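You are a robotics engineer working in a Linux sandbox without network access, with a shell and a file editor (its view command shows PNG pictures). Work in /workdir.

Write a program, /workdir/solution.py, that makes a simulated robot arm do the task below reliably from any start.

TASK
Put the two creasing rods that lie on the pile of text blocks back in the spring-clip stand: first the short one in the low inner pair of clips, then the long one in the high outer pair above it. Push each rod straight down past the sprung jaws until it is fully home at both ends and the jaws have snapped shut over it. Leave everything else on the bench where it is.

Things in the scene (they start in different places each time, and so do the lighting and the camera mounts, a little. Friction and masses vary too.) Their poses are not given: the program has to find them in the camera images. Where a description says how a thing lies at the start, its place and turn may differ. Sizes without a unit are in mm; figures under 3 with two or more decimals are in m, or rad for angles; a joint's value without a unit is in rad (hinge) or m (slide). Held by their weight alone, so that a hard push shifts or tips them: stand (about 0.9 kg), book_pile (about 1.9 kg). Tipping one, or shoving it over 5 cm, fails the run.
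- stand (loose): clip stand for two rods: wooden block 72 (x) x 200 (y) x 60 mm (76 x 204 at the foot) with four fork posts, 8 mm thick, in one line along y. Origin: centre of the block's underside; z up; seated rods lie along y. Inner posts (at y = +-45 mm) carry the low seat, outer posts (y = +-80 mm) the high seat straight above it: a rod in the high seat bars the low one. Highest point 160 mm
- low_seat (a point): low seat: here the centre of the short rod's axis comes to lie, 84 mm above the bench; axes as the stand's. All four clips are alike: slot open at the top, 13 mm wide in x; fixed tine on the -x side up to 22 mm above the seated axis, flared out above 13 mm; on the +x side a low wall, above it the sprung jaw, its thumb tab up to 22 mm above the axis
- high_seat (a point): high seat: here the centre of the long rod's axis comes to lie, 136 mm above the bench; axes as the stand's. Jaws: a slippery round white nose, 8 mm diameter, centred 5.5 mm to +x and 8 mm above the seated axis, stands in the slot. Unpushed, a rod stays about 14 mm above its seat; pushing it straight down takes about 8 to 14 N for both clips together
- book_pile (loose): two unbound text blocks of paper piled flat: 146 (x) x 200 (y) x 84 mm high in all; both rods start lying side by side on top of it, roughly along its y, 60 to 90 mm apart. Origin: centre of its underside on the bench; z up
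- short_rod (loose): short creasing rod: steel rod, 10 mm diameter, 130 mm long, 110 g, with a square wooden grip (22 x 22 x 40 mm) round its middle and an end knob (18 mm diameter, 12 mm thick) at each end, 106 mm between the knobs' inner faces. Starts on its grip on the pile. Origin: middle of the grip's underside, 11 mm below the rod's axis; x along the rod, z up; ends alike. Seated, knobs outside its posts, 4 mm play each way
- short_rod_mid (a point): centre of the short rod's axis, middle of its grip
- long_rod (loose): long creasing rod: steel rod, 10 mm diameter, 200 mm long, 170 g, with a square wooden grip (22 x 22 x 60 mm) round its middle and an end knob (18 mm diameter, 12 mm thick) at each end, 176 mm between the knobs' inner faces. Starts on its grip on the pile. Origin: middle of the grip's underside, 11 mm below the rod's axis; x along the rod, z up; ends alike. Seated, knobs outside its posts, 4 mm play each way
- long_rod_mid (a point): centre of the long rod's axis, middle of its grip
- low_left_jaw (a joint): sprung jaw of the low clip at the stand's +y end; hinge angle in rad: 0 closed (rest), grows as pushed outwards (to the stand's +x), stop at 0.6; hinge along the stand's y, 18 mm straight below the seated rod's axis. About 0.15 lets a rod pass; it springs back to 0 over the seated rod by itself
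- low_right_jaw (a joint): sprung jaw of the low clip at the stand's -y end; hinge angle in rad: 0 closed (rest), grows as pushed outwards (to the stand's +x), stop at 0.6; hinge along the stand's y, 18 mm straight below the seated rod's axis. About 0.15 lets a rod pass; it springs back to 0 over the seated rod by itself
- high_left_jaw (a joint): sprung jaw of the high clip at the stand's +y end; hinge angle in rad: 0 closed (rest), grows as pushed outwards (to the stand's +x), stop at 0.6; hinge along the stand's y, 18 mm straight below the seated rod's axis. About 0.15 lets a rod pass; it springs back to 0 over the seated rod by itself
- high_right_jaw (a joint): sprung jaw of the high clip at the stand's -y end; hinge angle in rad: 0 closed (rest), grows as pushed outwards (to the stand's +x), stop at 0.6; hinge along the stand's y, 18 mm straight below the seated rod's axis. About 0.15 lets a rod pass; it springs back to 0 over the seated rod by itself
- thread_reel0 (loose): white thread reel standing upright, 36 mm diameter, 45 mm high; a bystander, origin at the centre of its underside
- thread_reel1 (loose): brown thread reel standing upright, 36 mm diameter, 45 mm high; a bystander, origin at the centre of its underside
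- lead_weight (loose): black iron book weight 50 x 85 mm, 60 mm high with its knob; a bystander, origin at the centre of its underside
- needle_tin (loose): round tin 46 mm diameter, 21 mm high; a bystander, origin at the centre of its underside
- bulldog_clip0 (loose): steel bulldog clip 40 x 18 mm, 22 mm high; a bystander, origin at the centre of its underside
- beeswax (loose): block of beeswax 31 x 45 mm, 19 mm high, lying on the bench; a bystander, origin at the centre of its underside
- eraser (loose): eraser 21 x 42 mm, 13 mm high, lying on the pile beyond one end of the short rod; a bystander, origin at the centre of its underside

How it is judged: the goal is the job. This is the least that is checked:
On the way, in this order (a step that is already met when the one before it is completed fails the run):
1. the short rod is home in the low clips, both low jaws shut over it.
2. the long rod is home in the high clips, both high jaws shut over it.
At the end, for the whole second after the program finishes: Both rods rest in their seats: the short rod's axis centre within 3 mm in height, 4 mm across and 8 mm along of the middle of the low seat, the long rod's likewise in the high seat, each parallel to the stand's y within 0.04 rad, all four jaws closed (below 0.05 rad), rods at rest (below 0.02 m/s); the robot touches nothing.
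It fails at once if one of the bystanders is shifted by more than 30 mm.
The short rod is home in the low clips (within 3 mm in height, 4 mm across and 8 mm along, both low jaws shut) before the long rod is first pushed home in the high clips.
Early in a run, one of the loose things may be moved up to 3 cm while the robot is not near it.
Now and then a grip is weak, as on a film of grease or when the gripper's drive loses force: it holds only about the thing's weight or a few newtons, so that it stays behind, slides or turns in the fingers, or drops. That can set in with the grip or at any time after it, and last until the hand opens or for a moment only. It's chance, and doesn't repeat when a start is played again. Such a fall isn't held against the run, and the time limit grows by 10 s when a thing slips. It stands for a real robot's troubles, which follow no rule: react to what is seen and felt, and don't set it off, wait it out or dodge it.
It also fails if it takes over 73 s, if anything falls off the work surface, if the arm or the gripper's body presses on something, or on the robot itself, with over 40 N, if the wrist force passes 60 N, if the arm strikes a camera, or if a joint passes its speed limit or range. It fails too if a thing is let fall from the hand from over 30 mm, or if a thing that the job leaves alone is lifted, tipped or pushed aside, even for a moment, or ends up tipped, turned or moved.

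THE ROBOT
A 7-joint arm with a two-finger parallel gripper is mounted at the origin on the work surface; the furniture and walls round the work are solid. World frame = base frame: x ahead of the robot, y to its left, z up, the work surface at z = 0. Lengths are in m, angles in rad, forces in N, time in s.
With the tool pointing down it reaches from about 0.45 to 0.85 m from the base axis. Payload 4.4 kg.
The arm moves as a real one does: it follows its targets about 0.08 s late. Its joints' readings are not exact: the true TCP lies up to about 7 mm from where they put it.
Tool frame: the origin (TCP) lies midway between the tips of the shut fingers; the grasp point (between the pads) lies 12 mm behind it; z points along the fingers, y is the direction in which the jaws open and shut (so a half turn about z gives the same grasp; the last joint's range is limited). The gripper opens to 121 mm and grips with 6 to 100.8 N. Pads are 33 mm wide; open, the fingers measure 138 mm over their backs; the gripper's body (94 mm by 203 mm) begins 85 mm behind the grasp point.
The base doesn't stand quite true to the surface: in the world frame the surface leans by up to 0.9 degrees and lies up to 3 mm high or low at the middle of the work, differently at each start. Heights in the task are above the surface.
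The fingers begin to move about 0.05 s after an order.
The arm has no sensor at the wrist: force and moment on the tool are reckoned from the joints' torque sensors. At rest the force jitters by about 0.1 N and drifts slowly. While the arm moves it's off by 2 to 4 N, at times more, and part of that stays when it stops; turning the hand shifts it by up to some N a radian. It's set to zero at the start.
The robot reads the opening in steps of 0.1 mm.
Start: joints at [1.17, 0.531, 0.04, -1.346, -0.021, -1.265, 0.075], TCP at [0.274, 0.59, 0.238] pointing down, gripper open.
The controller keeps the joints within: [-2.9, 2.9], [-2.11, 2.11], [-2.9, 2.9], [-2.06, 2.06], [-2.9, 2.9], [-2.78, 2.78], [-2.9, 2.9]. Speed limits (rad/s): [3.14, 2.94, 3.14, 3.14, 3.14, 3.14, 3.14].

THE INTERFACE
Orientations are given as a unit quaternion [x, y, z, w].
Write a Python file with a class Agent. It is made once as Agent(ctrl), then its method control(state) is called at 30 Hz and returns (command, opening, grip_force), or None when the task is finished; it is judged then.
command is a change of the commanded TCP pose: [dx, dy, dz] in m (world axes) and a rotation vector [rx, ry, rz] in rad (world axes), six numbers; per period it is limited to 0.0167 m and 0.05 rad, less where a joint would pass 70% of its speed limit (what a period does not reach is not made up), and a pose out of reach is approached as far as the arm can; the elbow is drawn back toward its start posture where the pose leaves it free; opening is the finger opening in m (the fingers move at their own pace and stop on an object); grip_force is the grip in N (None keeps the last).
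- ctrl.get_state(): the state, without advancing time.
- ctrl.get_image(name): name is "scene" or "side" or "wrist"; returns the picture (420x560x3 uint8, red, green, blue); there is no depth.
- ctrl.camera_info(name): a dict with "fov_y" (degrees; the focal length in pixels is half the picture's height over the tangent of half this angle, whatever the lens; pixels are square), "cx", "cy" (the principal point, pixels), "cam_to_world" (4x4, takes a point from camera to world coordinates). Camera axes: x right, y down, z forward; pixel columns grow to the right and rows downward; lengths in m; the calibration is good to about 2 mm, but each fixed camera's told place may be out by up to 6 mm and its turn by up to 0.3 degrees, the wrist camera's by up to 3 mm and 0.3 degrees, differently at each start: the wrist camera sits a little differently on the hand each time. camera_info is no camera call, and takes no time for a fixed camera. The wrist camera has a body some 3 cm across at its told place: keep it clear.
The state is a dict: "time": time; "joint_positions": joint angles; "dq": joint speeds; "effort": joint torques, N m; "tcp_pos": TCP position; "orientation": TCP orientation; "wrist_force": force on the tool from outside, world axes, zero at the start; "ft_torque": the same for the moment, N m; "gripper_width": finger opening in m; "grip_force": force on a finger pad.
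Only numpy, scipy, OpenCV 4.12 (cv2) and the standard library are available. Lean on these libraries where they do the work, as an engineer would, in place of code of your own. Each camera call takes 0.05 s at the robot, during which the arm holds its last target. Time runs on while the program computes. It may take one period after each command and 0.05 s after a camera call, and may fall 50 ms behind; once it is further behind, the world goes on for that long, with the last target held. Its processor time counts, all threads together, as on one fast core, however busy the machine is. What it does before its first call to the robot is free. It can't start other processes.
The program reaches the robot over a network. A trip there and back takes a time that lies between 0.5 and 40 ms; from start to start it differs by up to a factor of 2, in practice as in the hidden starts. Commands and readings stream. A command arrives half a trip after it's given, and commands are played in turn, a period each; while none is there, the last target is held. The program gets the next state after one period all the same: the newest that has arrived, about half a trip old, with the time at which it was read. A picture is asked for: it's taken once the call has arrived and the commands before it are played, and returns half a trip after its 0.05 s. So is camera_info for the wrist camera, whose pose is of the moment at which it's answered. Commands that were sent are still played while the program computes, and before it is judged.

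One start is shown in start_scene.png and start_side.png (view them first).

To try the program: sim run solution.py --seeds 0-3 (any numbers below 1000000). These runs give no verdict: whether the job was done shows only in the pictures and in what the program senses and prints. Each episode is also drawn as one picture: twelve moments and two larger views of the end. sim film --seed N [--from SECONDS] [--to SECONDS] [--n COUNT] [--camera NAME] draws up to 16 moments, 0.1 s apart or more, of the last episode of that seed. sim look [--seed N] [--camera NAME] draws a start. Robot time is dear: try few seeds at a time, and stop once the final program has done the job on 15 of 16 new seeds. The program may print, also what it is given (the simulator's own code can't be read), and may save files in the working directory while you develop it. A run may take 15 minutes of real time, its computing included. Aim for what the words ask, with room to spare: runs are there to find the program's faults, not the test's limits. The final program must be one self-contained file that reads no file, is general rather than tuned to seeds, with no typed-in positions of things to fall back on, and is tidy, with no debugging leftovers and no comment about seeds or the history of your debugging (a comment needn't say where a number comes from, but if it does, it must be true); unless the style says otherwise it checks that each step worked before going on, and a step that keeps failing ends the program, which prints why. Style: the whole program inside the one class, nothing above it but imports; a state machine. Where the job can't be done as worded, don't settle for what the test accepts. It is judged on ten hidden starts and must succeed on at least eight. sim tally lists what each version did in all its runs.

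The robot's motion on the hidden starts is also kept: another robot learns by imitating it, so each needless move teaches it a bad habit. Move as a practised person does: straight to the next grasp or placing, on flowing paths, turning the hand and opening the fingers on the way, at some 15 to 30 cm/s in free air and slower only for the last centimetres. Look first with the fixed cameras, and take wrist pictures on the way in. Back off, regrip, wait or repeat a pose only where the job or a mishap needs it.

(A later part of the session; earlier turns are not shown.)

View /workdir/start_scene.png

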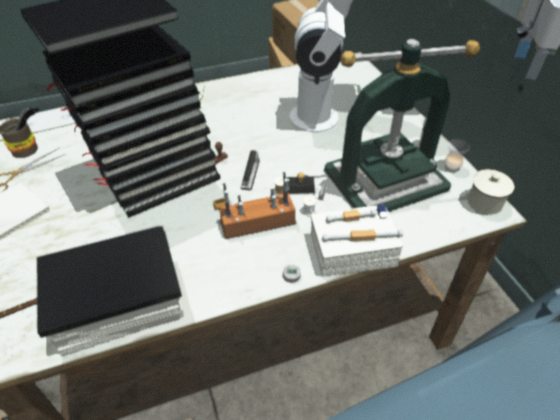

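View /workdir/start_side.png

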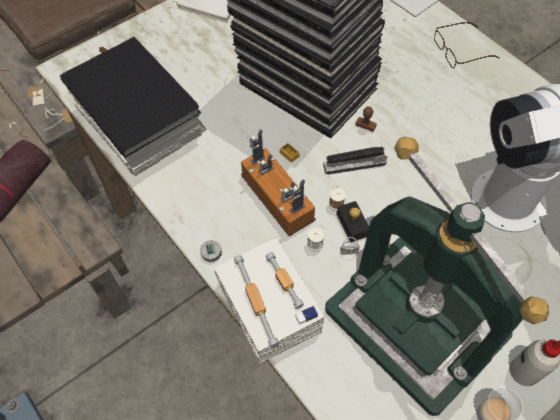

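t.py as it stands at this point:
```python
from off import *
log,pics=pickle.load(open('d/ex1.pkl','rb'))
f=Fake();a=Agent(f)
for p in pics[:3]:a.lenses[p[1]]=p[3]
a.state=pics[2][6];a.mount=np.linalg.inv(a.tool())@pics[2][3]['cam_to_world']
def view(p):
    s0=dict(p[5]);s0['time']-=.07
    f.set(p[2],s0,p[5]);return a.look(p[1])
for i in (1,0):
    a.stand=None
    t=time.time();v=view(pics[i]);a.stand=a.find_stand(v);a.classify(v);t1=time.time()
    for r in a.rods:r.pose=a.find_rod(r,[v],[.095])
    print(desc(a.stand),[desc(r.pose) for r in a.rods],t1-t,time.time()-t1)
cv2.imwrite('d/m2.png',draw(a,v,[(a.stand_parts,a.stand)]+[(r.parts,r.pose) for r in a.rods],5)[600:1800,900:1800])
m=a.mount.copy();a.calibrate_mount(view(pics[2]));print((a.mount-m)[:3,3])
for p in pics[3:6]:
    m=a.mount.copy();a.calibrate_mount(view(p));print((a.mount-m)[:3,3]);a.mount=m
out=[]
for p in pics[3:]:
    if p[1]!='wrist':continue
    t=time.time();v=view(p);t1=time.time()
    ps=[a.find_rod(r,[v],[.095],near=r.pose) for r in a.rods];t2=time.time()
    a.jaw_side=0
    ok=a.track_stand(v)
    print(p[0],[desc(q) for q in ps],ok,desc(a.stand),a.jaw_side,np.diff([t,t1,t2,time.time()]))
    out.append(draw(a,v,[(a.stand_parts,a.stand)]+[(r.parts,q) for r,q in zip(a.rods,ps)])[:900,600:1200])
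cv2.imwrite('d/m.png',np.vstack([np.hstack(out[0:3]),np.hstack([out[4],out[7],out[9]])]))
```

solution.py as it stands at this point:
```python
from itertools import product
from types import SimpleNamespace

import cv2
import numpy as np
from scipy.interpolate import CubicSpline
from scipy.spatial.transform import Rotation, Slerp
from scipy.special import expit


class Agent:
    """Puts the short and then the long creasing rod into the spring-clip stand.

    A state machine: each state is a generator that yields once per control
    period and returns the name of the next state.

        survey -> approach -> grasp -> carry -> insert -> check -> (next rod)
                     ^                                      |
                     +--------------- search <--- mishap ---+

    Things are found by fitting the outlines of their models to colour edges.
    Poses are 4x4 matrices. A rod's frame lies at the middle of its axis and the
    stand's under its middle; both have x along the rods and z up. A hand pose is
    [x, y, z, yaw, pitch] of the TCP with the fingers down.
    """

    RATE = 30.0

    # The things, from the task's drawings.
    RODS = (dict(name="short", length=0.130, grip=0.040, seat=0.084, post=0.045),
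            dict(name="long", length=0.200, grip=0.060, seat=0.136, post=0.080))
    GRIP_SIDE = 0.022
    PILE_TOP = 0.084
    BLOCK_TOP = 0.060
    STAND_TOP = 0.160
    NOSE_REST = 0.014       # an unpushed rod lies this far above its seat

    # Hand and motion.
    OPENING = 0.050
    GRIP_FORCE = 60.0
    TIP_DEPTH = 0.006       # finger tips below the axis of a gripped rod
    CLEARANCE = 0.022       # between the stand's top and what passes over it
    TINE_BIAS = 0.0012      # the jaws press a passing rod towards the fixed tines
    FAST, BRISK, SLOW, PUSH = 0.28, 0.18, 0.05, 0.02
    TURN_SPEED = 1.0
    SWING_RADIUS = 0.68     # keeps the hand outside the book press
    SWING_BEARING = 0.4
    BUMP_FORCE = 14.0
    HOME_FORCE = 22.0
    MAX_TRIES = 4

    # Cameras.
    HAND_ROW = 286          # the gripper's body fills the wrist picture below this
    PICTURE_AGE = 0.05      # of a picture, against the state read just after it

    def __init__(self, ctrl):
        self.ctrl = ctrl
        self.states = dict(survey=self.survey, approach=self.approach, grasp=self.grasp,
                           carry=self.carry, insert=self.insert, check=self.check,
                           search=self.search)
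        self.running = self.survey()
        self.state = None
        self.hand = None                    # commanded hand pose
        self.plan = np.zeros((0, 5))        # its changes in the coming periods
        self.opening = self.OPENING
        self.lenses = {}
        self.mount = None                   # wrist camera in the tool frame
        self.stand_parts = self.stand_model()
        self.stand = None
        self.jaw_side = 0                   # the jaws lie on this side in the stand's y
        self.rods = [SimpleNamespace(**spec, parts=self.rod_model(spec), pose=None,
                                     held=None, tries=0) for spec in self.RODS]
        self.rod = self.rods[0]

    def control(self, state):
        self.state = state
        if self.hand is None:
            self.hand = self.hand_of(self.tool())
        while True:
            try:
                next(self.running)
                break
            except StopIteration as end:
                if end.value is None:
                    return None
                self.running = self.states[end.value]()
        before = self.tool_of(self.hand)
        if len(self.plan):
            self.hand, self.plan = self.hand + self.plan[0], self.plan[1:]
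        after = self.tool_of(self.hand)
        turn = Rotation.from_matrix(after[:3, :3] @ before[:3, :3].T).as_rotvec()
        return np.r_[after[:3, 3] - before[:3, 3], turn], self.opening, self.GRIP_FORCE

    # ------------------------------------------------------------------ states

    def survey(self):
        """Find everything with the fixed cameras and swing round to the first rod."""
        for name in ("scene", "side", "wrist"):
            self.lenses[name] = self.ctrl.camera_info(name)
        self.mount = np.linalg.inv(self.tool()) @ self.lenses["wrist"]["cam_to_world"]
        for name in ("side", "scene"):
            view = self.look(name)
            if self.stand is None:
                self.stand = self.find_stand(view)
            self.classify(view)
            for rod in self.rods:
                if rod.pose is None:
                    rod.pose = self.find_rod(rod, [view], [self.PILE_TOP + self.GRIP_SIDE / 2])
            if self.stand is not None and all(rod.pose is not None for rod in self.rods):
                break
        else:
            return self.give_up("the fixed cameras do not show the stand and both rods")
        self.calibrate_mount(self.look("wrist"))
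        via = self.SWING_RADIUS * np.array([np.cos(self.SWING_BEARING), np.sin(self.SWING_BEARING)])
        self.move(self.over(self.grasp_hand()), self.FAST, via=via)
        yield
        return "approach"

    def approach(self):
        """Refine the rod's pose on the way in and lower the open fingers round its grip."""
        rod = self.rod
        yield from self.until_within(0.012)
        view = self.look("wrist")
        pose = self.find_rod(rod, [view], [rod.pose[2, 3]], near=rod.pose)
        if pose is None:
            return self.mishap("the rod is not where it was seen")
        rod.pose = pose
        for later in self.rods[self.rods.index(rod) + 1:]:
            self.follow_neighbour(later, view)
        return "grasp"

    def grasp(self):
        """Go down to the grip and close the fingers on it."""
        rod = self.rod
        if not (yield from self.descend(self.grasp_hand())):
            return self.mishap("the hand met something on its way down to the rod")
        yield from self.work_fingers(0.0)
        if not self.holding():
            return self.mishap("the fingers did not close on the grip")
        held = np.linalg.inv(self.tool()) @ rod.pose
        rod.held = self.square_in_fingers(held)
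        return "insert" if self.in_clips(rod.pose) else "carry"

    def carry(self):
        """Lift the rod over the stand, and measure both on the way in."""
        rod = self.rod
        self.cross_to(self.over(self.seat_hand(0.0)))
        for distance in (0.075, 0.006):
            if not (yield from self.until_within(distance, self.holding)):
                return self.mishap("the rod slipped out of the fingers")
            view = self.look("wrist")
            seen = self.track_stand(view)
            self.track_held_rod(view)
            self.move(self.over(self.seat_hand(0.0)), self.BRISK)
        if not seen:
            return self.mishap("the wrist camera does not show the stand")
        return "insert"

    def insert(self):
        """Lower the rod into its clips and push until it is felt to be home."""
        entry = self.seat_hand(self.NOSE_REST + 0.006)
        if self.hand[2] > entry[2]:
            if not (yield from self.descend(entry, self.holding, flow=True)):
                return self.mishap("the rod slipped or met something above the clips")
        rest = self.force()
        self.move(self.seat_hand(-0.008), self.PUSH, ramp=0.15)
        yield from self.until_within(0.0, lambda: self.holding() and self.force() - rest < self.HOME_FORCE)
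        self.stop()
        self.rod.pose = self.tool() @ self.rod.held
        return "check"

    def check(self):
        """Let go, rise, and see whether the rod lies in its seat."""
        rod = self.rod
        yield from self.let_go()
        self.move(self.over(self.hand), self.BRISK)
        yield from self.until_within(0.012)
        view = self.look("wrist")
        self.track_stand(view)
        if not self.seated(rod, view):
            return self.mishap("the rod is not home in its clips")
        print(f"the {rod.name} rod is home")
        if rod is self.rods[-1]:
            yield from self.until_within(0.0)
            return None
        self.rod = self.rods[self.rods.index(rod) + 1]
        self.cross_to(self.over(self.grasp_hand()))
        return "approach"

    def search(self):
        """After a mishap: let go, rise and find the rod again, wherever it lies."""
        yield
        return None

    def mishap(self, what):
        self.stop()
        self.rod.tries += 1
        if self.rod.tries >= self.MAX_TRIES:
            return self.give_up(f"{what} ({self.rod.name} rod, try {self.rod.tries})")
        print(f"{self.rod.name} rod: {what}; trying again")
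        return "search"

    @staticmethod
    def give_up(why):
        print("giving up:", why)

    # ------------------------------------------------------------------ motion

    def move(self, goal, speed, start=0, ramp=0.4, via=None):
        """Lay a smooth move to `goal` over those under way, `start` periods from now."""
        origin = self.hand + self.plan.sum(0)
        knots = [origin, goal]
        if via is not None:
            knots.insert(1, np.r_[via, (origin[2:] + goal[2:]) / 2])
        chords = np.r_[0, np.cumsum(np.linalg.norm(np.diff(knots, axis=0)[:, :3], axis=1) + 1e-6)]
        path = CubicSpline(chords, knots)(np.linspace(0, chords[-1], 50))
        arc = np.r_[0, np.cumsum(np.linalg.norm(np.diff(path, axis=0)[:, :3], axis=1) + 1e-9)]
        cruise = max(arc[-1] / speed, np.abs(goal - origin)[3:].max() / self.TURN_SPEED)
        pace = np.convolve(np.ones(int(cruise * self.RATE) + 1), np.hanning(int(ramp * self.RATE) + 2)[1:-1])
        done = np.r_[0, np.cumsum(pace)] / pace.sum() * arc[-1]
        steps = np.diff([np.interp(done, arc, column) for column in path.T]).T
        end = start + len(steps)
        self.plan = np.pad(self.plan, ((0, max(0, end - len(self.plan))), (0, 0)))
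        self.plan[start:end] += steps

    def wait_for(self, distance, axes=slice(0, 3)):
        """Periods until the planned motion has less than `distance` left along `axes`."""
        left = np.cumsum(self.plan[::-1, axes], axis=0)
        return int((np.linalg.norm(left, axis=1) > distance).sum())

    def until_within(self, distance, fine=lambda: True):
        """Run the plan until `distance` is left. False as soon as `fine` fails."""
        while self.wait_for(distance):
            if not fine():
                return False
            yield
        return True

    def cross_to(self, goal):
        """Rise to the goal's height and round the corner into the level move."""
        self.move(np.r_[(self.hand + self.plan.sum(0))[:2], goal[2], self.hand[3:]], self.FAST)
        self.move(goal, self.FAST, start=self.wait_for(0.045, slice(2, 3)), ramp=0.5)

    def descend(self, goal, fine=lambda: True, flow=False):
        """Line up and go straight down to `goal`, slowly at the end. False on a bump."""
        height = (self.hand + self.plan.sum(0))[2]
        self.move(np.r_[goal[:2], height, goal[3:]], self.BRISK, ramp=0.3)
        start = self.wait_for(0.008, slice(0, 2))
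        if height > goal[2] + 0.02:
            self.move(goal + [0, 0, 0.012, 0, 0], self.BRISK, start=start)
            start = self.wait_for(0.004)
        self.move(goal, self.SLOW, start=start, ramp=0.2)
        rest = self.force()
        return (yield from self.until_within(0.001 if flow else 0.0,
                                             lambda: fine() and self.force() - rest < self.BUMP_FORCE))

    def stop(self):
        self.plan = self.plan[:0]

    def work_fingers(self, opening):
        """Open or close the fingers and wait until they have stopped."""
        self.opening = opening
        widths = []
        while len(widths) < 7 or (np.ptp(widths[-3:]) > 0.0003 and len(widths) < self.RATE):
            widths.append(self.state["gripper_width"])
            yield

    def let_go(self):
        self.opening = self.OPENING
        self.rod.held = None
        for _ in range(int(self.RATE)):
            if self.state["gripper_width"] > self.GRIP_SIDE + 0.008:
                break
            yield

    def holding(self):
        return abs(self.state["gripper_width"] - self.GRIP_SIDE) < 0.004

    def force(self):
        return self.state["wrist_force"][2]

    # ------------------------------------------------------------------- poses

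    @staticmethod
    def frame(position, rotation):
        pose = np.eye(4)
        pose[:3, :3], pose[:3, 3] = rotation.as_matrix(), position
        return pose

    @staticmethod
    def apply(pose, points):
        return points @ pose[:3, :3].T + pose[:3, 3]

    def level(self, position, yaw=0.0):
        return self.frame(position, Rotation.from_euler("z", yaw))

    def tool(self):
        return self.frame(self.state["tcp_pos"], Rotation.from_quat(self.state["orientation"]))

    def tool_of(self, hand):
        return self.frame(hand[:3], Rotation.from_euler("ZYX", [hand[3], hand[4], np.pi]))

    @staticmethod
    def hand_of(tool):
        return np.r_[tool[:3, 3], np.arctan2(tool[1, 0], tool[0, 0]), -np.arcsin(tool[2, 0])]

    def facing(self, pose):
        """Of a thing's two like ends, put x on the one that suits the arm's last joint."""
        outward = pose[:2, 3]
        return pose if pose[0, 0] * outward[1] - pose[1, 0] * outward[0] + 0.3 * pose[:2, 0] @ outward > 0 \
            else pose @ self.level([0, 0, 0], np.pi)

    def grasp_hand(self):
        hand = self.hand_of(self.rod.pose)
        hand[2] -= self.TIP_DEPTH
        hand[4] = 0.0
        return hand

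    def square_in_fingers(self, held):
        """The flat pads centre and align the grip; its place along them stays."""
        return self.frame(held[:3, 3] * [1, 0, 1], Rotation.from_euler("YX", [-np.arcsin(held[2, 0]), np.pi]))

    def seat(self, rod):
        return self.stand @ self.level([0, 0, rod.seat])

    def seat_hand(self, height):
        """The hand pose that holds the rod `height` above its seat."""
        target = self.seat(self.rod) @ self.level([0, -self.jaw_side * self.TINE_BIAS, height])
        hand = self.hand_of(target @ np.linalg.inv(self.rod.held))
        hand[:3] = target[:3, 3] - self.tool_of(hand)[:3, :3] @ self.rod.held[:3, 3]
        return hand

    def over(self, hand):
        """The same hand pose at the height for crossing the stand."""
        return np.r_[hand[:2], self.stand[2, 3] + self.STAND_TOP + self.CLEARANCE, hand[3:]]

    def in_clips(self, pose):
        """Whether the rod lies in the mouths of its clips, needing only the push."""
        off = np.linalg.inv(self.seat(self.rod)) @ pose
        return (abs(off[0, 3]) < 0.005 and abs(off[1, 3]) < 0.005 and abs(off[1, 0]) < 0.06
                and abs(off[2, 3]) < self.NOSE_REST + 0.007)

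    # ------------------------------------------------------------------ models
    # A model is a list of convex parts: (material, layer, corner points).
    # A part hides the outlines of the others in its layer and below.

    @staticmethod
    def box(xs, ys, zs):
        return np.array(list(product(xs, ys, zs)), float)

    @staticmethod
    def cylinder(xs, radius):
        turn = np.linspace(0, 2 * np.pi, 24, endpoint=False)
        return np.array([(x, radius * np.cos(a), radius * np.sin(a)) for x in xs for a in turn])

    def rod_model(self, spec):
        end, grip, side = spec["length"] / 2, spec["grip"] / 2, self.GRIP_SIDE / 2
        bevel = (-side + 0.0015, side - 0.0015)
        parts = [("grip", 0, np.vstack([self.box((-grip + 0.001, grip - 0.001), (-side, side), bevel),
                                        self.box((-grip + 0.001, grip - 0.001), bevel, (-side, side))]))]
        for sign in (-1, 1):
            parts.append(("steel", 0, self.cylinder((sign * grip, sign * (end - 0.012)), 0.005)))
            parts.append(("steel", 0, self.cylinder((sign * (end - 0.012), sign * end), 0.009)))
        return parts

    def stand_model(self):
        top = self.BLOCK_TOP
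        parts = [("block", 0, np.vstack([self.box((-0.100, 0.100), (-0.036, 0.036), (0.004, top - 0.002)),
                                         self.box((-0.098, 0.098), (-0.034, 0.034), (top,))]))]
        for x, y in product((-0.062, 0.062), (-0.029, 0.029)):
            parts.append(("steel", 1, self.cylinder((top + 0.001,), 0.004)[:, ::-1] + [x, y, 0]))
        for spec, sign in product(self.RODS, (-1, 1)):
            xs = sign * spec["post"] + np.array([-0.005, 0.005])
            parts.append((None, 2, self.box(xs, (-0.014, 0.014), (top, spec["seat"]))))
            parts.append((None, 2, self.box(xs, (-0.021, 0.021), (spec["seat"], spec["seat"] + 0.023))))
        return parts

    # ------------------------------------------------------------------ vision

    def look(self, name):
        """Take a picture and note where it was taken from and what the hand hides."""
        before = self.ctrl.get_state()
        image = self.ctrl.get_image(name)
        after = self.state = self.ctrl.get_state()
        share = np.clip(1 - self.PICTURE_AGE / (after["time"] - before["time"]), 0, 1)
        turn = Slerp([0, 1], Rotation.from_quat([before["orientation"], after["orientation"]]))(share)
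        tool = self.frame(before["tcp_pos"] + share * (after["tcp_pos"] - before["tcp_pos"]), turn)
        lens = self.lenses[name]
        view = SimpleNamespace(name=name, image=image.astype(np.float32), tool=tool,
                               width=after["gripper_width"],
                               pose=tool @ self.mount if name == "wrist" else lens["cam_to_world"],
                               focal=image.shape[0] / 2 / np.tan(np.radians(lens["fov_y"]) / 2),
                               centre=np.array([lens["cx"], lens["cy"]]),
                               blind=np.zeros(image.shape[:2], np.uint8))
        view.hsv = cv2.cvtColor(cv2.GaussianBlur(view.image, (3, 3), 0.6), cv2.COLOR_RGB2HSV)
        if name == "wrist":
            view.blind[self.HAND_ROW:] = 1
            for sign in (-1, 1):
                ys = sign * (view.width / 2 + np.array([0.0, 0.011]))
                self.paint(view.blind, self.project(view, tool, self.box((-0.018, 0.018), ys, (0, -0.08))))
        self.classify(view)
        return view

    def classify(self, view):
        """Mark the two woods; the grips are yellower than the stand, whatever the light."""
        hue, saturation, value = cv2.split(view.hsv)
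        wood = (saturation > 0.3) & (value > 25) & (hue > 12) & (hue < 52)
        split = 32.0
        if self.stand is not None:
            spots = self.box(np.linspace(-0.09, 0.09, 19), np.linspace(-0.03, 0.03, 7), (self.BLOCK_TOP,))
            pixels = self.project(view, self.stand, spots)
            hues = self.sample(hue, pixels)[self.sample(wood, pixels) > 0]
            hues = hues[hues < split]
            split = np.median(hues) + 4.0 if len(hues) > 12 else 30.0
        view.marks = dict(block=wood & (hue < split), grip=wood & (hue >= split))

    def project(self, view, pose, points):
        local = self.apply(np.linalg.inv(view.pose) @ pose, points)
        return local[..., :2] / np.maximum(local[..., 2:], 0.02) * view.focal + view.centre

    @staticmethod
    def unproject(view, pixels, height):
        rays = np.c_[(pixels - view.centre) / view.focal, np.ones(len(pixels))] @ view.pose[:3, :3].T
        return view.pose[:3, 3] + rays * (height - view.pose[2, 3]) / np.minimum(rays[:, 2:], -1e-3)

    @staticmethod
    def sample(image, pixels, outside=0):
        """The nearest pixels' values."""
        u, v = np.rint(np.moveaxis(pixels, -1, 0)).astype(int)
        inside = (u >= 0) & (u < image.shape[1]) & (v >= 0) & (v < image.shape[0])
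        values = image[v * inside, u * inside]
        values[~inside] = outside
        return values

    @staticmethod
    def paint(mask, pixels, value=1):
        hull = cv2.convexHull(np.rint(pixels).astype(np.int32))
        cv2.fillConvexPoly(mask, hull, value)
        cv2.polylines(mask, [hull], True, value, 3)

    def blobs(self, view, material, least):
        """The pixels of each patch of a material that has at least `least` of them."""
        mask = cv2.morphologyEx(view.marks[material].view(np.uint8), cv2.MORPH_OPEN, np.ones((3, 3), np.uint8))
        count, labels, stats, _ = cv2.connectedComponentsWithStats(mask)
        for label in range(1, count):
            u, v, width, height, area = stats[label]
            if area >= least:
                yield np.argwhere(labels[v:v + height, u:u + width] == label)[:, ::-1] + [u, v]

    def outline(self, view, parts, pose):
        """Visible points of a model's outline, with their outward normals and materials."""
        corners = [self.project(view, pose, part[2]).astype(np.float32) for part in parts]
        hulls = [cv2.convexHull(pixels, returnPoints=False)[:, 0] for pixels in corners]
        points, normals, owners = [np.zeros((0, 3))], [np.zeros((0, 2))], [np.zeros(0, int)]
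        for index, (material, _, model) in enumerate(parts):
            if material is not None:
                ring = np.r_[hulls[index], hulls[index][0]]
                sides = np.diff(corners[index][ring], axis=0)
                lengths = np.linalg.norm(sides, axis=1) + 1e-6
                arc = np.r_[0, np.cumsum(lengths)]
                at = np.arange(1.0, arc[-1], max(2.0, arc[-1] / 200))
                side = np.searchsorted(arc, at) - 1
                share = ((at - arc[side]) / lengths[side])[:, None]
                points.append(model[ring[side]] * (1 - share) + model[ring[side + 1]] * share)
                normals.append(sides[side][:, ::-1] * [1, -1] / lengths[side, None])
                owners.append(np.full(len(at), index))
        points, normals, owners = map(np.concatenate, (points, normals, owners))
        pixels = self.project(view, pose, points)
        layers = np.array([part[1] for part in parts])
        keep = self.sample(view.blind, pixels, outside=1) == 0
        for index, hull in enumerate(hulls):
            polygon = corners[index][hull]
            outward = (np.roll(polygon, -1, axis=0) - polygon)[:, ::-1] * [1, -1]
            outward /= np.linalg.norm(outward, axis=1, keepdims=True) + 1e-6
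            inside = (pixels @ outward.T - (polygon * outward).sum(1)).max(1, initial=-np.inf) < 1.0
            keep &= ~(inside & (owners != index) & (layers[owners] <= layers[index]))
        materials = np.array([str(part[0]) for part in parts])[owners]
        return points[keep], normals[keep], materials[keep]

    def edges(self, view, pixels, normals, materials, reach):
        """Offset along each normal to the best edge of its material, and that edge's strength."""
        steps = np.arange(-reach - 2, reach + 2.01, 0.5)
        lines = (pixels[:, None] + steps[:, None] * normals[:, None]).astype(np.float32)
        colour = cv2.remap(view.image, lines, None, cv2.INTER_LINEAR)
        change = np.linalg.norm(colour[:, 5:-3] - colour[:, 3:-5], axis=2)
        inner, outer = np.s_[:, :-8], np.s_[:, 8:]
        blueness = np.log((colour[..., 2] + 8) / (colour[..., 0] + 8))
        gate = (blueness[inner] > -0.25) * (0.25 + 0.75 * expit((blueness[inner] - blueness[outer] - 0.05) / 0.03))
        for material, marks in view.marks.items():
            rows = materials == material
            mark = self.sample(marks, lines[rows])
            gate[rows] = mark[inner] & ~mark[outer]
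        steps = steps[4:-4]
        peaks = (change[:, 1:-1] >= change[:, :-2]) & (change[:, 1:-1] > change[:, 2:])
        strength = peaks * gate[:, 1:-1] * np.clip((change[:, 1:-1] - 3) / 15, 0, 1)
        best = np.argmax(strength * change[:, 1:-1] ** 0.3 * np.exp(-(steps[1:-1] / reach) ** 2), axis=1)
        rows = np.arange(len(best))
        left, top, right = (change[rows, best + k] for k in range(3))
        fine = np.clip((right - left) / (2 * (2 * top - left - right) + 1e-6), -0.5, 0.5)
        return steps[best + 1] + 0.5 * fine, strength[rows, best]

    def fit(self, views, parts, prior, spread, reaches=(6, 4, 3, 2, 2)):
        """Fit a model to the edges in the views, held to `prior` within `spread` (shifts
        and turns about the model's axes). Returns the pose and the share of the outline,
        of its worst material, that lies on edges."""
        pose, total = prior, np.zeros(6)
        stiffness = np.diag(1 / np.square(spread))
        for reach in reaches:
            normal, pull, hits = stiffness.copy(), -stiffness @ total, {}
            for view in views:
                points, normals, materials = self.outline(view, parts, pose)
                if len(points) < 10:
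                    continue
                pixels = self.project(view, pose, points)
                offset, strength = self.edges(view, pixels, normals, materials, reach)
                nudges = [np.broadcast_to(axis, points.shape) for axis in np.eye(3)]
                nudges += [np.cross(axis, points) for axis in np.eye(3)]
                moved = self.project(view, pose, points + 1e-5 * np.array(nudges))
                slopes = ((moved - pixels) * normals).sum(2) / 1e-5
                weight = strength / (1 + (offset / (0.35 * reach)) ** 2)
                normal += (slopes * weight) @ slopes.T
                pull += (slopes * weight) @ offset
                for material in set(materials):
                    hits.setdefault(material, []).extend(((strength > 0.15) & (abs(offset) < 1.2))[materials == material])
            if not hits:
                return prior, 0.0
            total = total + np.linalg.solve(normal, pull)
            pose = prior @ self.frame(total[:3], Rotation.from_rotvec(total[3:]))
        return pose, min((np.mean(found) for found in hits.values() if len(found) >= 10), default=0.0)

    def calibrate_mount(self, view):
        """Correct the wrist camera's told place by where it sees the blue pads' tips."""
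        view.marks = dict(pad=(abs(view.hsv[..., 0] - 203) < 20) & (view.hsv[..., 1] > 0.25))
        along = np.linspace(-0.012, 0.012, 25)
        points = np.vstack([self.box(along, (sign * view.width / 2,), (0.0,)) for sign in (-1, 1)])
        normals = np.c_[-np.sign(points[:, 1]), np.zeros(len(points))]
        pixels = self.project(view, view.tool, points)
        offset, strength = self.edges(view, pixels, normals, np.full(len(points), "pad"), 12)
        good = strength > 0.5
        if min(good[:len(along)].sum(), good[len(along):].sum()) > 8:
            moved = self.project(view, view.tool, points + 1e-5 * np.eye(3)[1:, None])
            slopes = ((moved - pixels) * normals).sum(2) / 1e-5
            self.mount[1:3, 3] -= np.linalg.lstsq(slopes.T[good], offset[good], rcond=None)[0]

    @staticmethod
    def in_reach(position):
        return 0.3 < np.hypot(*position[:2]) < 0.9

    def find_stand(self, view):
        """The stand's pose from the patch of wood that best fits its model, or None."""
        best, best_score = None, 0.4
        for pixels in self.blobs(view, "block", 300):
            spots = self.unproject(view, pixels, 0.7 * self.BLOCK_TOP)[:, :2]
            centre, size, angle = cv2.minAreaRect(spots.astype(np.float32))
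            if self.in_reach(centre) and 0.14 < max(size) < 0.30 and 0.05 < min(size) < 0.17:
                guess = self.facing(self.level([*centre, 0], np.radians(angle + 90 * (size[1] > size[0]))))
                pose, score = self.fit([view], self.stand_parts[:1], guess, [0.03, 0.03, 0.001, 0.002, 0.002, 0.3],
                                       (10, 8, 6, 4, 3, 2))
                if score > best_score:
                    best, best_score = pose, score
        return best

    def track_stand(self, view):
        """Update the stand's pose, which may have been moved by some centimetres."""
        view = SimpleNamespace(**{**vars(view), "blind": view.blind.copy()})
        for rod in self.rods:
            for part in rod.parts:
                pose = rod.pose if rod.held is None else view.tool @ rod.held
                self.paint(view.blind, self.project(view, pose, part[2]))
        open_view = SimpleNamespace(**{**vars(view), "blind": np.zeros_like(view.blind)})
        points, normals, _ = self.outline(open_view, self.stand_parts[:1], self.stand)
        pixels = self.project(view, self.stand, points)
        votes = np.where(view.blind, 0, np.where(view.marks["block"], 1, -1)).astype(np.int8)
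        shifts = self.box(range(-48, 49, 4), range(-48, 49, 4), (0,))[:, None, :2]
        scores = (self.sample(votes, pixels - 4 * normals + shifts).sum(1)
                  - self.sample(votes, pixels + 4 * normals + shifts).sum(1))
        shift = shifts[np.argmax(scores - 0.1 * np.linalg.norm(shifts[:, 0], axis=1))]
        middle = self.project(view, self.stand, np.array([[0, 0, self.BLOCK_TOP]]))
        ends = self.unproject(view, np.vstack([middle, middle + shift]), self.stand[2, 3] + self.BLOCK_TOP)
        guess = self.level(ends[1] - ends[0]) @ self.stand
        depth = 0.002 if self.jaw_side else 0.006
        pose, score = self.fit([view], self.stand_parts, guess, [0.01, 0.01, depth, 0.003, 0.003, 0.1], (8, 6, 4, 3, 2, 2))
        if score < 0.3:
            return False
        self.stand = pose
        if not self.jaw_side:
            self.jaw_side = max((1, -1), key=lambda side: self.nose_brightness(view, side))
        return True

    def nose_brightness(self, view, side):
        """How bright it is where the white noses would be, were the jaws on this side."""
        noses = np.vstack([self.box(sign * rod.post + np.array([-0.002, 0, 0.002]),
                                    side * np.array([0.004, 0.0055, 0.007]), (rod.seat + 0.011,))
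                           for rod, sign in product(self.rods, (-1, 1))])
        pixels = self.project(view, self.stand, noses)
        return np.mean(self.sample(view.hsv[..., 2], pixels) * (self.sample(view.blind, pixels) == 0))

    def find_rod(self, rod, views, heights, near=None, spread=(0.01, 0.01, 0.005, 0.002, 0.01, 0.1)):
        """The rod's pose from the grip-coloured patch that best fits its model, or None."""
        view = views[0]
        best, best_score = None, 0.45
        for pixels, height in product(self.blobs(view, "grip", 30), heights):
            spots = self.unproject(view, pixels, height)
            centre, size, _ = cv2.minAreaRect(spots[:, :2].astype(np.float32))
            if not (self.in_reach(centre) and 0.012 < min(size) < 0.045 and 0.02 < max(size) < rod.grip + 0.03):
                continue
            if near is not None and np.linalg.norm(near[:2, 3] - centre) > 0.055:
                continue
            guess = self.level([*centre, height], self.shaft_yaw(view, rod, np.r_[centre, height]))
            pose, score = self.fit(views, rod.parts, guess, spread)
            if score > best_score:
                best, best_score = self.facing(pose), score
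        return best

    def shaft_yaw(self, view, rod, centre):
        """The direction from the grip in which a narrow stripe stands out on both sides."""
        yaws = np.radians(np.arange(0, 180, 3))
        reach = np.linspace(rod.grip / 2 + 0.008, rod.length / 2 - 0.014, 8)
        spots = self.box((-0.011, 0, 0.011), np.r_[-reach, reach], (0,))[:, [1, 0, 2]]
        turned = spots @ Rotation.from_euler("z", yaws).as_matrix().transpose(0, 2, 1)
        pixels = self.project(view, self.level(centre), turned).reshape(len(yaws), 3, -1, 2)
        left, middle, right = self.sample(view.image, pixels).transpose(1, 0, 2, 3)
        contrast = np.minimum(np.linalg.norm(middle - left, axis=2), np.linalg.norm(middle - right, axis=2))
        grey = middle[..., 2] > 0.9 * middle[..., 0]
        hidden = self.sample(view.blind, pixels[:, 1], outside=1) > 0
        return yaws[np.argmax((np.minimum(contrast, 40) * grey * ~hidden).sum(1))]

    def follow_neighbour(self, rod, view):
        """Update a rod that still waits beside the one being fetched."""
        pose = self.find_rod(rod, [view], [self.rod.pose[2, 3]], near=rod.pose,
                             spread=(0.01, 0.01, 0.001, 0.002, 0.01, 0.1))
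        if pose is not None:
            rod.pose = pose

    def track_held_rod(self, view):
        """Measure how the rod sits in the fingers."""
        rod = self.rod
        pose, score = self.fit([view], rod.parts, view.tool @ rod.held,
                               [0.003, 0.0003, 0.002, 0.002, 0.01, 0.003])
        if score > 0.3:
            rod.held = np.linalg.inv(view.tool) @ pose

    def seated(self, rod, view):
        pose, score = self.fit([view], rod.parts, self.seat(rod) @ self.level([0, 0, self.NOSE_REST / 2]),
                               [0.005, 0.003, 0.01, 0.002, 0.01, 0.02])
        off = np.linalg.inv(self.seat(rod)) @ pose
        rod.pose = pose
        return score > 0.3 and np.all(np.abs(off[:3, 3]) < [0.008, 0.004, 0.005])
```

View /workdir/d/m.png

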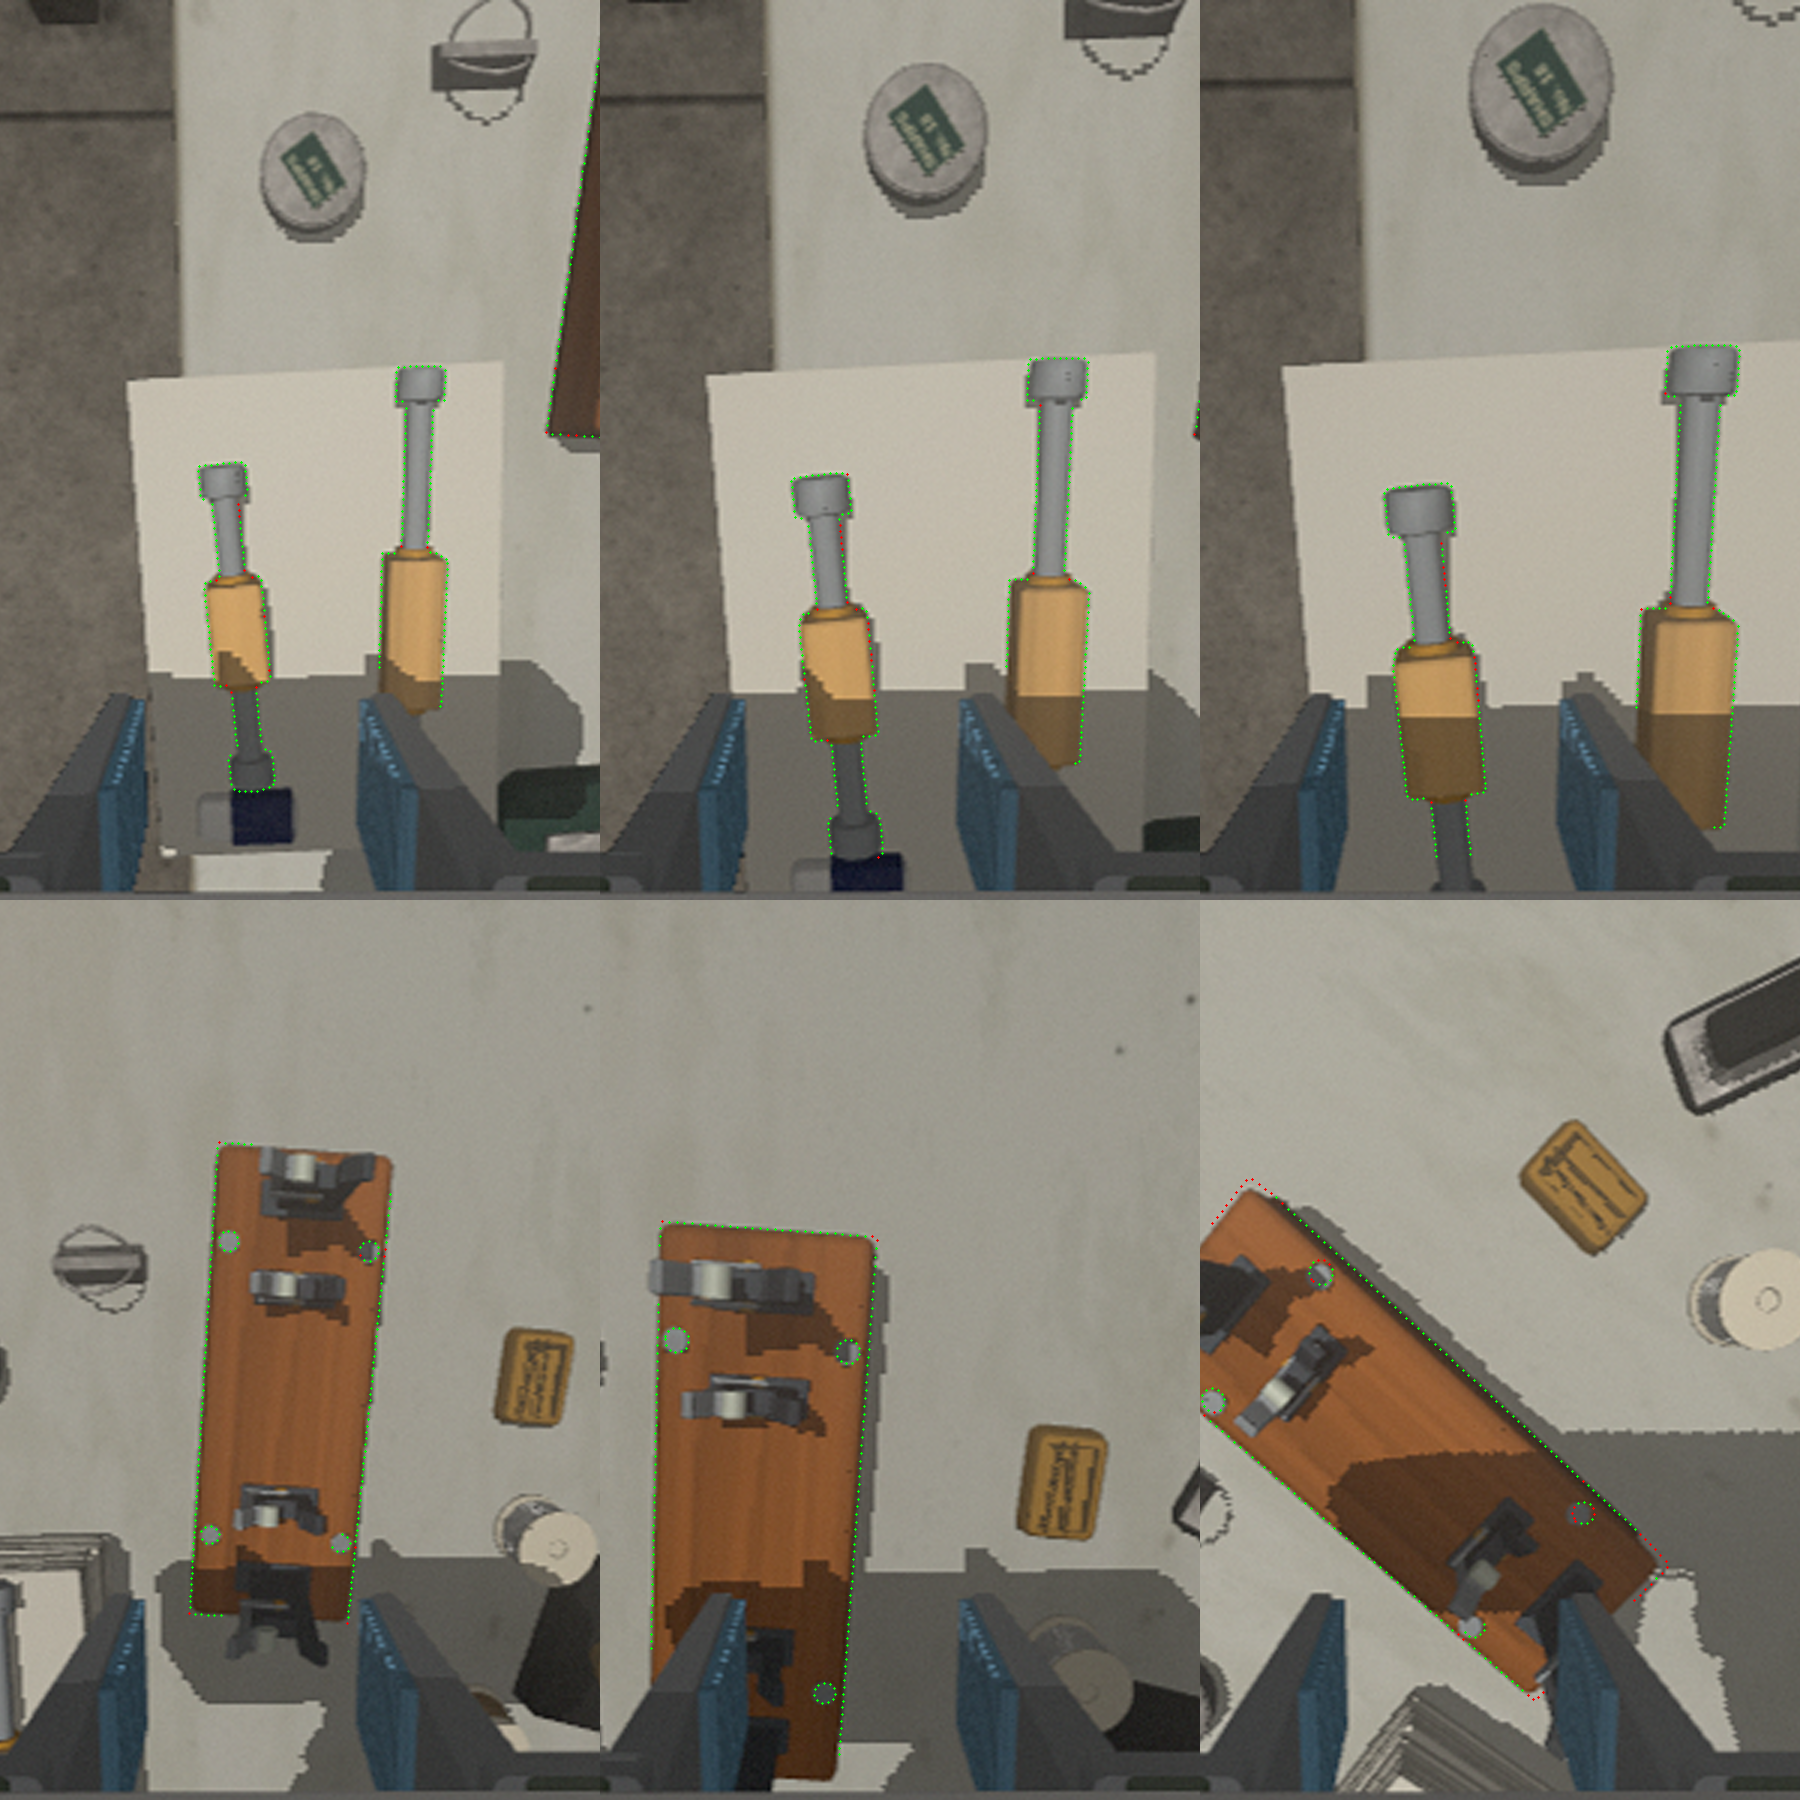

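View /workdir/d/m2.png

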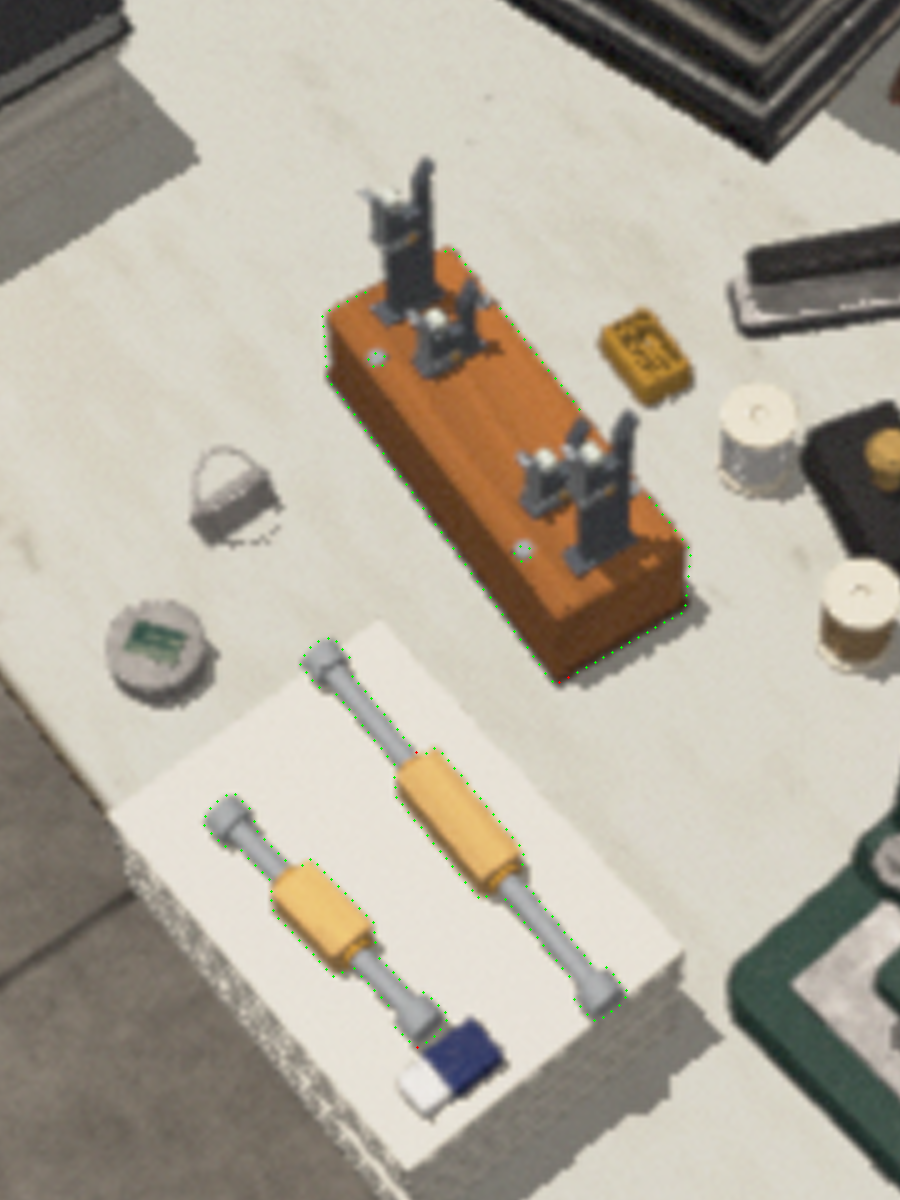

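```bash
cd /workdir; python3 - <<'E'
s=open('solution.py').read()
s=s.replace('''np.vstack([self.box((-0.100, 0.100), (-0.036, 0.036), (0.004, top - 0.002)),
                                         self.box((-0.098, 0.098), (-0.034, 0.034), (top,))]))]''','''np.vstack([self.box((-0.102, 0.102), (-0.038, 0.038), (0.0, 0.004)),
                                         self.box((-0.100, 0.100), (-0.033, 0.033), (top - 0.001,)),
                                         self.box((-0.097, 0.097), (-0.036, 0.036), (top - 0.001,))]))]''')
open('solution.py','w').write(s)
E
OMP_NUM_THREADS=1 python3 t.py | cut -c1-400 | sed 's/\[array.*)\] T/T/'
cat > devtail.py <<'E'

import pickle as _pk, time as _tm
_Base=Agent
def _d(p):
    if p is None: return None
    return np.r_[p[:3,3]*1000,Rotation.from_matrix(p[:3,:3]).as_euler('ZYX',degrees=True)].round(1).tolist()
class Agent(_Base):
    def __init__(s,c):
        s.L=[];s.V=[];s.F=[];s.tag=None;s.name='%d'%(_tm.time()*1000%1e9);print('log',s.name)
        super().__init__(c)
    def control(s,st):
        try:r=super().control(st)
        except Exception:
            s.dump();raise
        n=s.running.__name__
        if n!=s.tag:
            s.tag=n;print('%.2f'%st['time'],n,'w %.1f'%(st['gripper_width']*1e3),'gf %.1f'%st['grip_force'])
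            if n=='check':print('   pushed to',_d(np.linalg.inv(s.seat(s.rod))@s.rod.pose))
        s.L.append((n,st,s.hand.copy(),s.opening))
        if r is None:s.dump()
        return r
    def dump(s):
        _pk.dump(dict(L=s.L,V=s.V,F=s.F,lenses=s.lenses),open('d/r_%s.pkl'%s.name,'wb'))
    def look(s,n):
        b=s.ctrl.get_state();v=super().look(n);v.k=len(s.V)
        s.V.append(dict(name=n,image=v.image.astype(np.uint8),before=b,after=s.state,mount=s.mount.copy(),stand=s.stand,rods=[(r.pose,r.held) for r in s.rods],st=s.running.__name__));return v
    def fit(s,views,parts,prior,*a,**k):
        p,sc=super().fit(views,parts,prior,*a,**k)
        w='stand' if parts[0][0]=='block' else [r.name for r in s.rods if r.parts is parts][0]
        s.F.append((views[0].k,w,prior,p,sc,a))
        if sc>.25 or s.running.__name__ in('carry','check'):
            x=''
            if w!='stand' and s.rod.held is not None:x='held %s -> %s'%(_d(s.rod.held)[:5],_d(np.linalg.inv(views[0].tool)@p)[:5])
            elif w!='stand' and s.running.__name__=='check':x='off %s'%_d(np.linalg.inv(s.seat(s.rod))@p)
            print('   v%d'%views[0].k,w,x or _d(p),'%.2f'%sc)
        return p,sc
    def calibrate_mount(s,v):
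        m=s.mount.copy();super().calibrate_mount(v);print('   mount',((s.mount-m)[:3,3]*1e3).round(1))
E
cat > go.sh <<'E'
cat solution.py devtail.py $2 > dev.py; sim run dev.py --seeds $1
E
sh go.sh 1-2
```

```text
[ 433.46 -322.52   -0.61  -94.58    0.01    0.01] [array([ 651.84, -162.73,   93.83,  -84.37,   -0.01,   -0.  ]), array([ 582.44, -161.5 ,   93.52,  -90.84,   -0.05,   -0.  ])] 0.017132997512817383 0.07458806037902832
[ 427.53 -325.15   -0.61  -94.74    0.02   -0.03] [array([ 644.4 , -161.46,   94.2 ,  -85.15,    0.05,   -0.  ]), array([ 575.52, -162.11,   93.23,  -90.47,    0.13,   -0.  ])] 0.013487815856933594 0.09192681312561035
[0.     0.0017 0.0022]
[0. 0. 0.]
[ 0.     -0.     -0.0004]
[ 0.    -0.    -0.001]
rod25 True [ 454.97 -329.46  -11.02  -93.64    0.1    -0.07] 1 [0.003  0.0223 0.02  ]
rod0.19 True [ 454.28 -329.59  -10.3   -93.74    0.18   -0.08] 1 [0.0044 0.0195 0.0181]
rod0.14 True [ 453.91 -329.79   -9.18  -93.78    0.25   -0.09] 1 [0.0041 0.0189 0.0177]
mov True [ 447.97 -336.75   -3.67  -93.91    0.24   -0.27] 1 [0.0044 0.0186 0.0293]
mov [None, None] True [ 450.24 -335.8     0.25  -93.89    0.22   -0.2 ] 1 [0.0039 0.0013 0.0274]
st26 [None, None] True [ 458.15 -329.7     0.62  -93.82    0.2    -0.22] 1 [0.0053 0.0022 0.0238]
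st0.21 [None, None] True [ 458.22 -330.11   -0.24  -93.82    0.17   -0.28] 1 [0.0044 0.0015 0.0286]
st0.18 [None, None] True [ 458.01 -329.92    0.34  -93.79    0.16   -0.28] 1 [0.0049 0.0012 0.0211]
stb [None, None] True [ 458.39 -329.78   -0.93  -93.76    0.15   -0.31] 1 [0.0048 0.0014 0.0215]
stc [None, None] True [ 460.09 -330.52   -1.82  -93.68    0.13   -0.27] 1 [0.0044 0.0015 0.0273]
closed [None, None] True [ 460.17 -330.72   -1.64  -93.74    0.12   -0.24] 1 [0.0056 0.0022 0.0301]
seed 1: ran (18.59 s, 0.06 s of it while the program computed)
  peaks (forces smoothed over 0.04 s; joint_speed as a share of its limit): {'wrist_N': 27.0, 'joint_speed': 0.18}
  printed:
    log 215035137
       v0 stand [427.5, -325.1, -0.6, -94.7, 0.0, -0.0] 0.87
       v0 short [369.4, -293.4, 94.8, 36.4, 0.0, 0.0] 0.39
       v0 short [575.4, -161.4, 94.1, 91.4, -0.0, 0.0] 0.50
       v0 short [644.4, -161.4, 94.2, 94.8, -0.1, 0.0] 0.98
       v0 long [575.5, -162.2, 93.1, 89.5, -0.1, 0.0] 0.98
       v0 long [645.1, -168.1, 95.6, 94.6, 0.0, 0.0] 0.59
       mount [0.  1.7 2.2]
    0.00 survey w 121.2 gf 0.0
    0.24 approach w 121.2 gf 0.0
       v2 short [649.1, -155.1, 97.0, 95.7, 0.0, -0.0] 0.85
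       v2 long [581.0, -155.4, 96.1, 90.7, -0.0, 0.0] 0.93
    3.71 grasp w 50.0 gf 0.0
    5.32 carry w 21.7 gf 60.0
       v3 stand [458.6, -330.1, -3.1, -93.8, 0.1, -0.1] 0.94
       v3 short held [0.0, -0.0, -6.2, 0.0, 0.0] -> [0.9, -0.1, -3.9, -0.0, -0.2] 0.81
       v4 stand [458.9, -329.5, -2.5, -93.6, 0.0, -0.1] 0.96
       v4 short held [0.9, -0.1, -3.9, -0.0, -0.2] -> [0.8, 0.0, -2.8, -0.0, -0.4] 0.75
    7.08 insert w 21.7 gf 60.0
    9.22 check w 21.7 gf 60.0
       pushed to [-0.2, -0.2, 2.7, 0.0, 0.0, 0.2]
       v5 stand [459.4, -330.1, -0.4, -93.6, 0.1, -0.1] 0.98
       v5 short off [-1.9, -0.5, -2.8, 0.4, -0.0, 0.0] 0.82
    the short rod is home
    10.09 approach w 50.0 gf 0.0
       v6 long [580.2, -156.8, 95.3, 90.3, 0.0, 0.0] 0.77
    11.16 grasp w 50.0 gf 0.0
    12.80 carry w 21.7 gf 60.0
       v7 stand [458.1, -356.0, -2.7, -93.6, 0.1, -0.2] 0.00
       v7 long held [0.0, -0.0, -6.2, 0.0, 0.0] -> [-0.4, -0.2, -3.8, -0.0, -0.1] 0.82
       v8 stand [459.0, -330.4, 0.6, -93.5, 0.0, -0.1] 0.98
       v8 long held [-0.4, -0.2, -3.8, -0.0, -0.1] -> [-0.3, -0.0, -2.6, 0.0, -0.3] 0.71
    14.30 insert w 21.7 gf 60.0
    16.38 check w 21.7 gf 60.0
       pushed to [-0.2, -1.0, -2.7, 0.0, 0.0, 0.1]
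       v9 stand [459.4, -330.0, 0.3, -93.6, 0.1, -0.1] 0.97
       v9 long off [0.1, -1.0, -0.6, 0.4, 0.1, 0.0] 0.86
    the long rod is home
seed 2: ran (19.01 s, 0.06 s of it while the program computed)
  peaks (forces smoothed over 0.04 s; joint_speed as a share of its limit): {'wrist_N': 32.68, 'joint_speed': 0.22}
  printed:
    log 215035285
       v0 stand [550.9, -379.5, -0.6, -80.5, 0.0, -0.0] 0.74
       v0 short [556.3, -148.4, 94.3, 94.1, -0.0, 0.0] 0.79
       v0 short [639.1, -131.4, 94.6, 85.2, 0.0, -0.0] 0.55
       v0 long [556.7, -150.9, 94.9, 93.6, -0.0, 0.0] 0.47
       v0 long [639.1, -132.6, 93.6, 85.3, -0.2, -0.0] 0.89
       mount [ 0.  -1.   1.9]
    0.00 survey w 121.2 gf 0.0
    0.27 approach w 121.2 gf 0.0
       v2 short [550.3, -150.9, 95.8, 93.8, 0.1, 0.0] 0.93
       v2 long [634.4, -135.0, 95.9, 85.1, -0.1, -0.0] 0.86
    3.73 grasp w 50.0 gf 0.0
    5.45 carry w 21.8 gf 59.9
       v3 stand [560.2, -376.5, -4.3, -80.2, 0.0, -0.0] 0.81
       v3 short held [0.3, 0.0, -5.4, 0.0, -0.0] -> [-1.3, -0.0, -4.6, -0.0, 0.1] 0.95
       v4 stand [559.9, -374.1, -4.4, -80.3, 0.0, -0.0] 0.99
       v4 short held [-1.3, -0.0, -4.6, -0.0, 0.1] -> [-0.3, 0.0, -4.8, 0.0, 0.1] 0.91
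    7.03 insert w 21.8 gf 59.9
    9.34 check w 21.8 gf 60.0
       pushed to [0.4, 0.6, 2.2, 0.0, -0.2, 0.2]
       v5 stand [561.0, -373.9, -2.7, -80.6, 0.1, -0.0] 0.95
       v5 short off [-1.4, 0.0, -3.3, 0.2, -0.1, 0.0] 0.83
    the short rod is home
    10.24 approach w 50.0 gf 0.0
       v6 long [635.8, -132.4, 98.0, 85.5, -0.0, -0.0] 0.92
    11.45 grasp w 50.0 gf 0.0
    13.10 carry w 21.7 gf 60.0
       v7 stand [560.6, -375.7, -3.1, -80.5, 0.1, -0.0] 0.73
       v7 long held [0.3, 0.0, -5.6, 0.0, -0.1] -> [1.6, 0.1, -3.3, 0.0, -0.1] 0.83
       v8 stand [560.6, -374.5, -4.5, -80.6, 0.1, -0.0] 0.98
       v8 long held [1.6, 0.1, -3.3, 0.0, -0.1] -> [1.8, -0.0, -2.9, 0.1, -0.1] 0.71
    14.78 insert w 21.7 gf 60.0
    16.77 check w 21.7 gf 60.0
       pushed to [0.0, 0.6, 1.8, 0.0, -0.2, 0.2]
       v9 stand [561.7, -373.6, -2.1, -80.8, 0.2, -0.0] 0.85
       v9 long off [1.1, 0.3, 2.3, 0.1, -0.0, 0.0] 0.84
    the long rod is home
seed 1 drawn, picture: /workdir/pics/film_5_1.png
seed 2 drawn, picture: /workdir/pics/film_5_2.png
2 run
```

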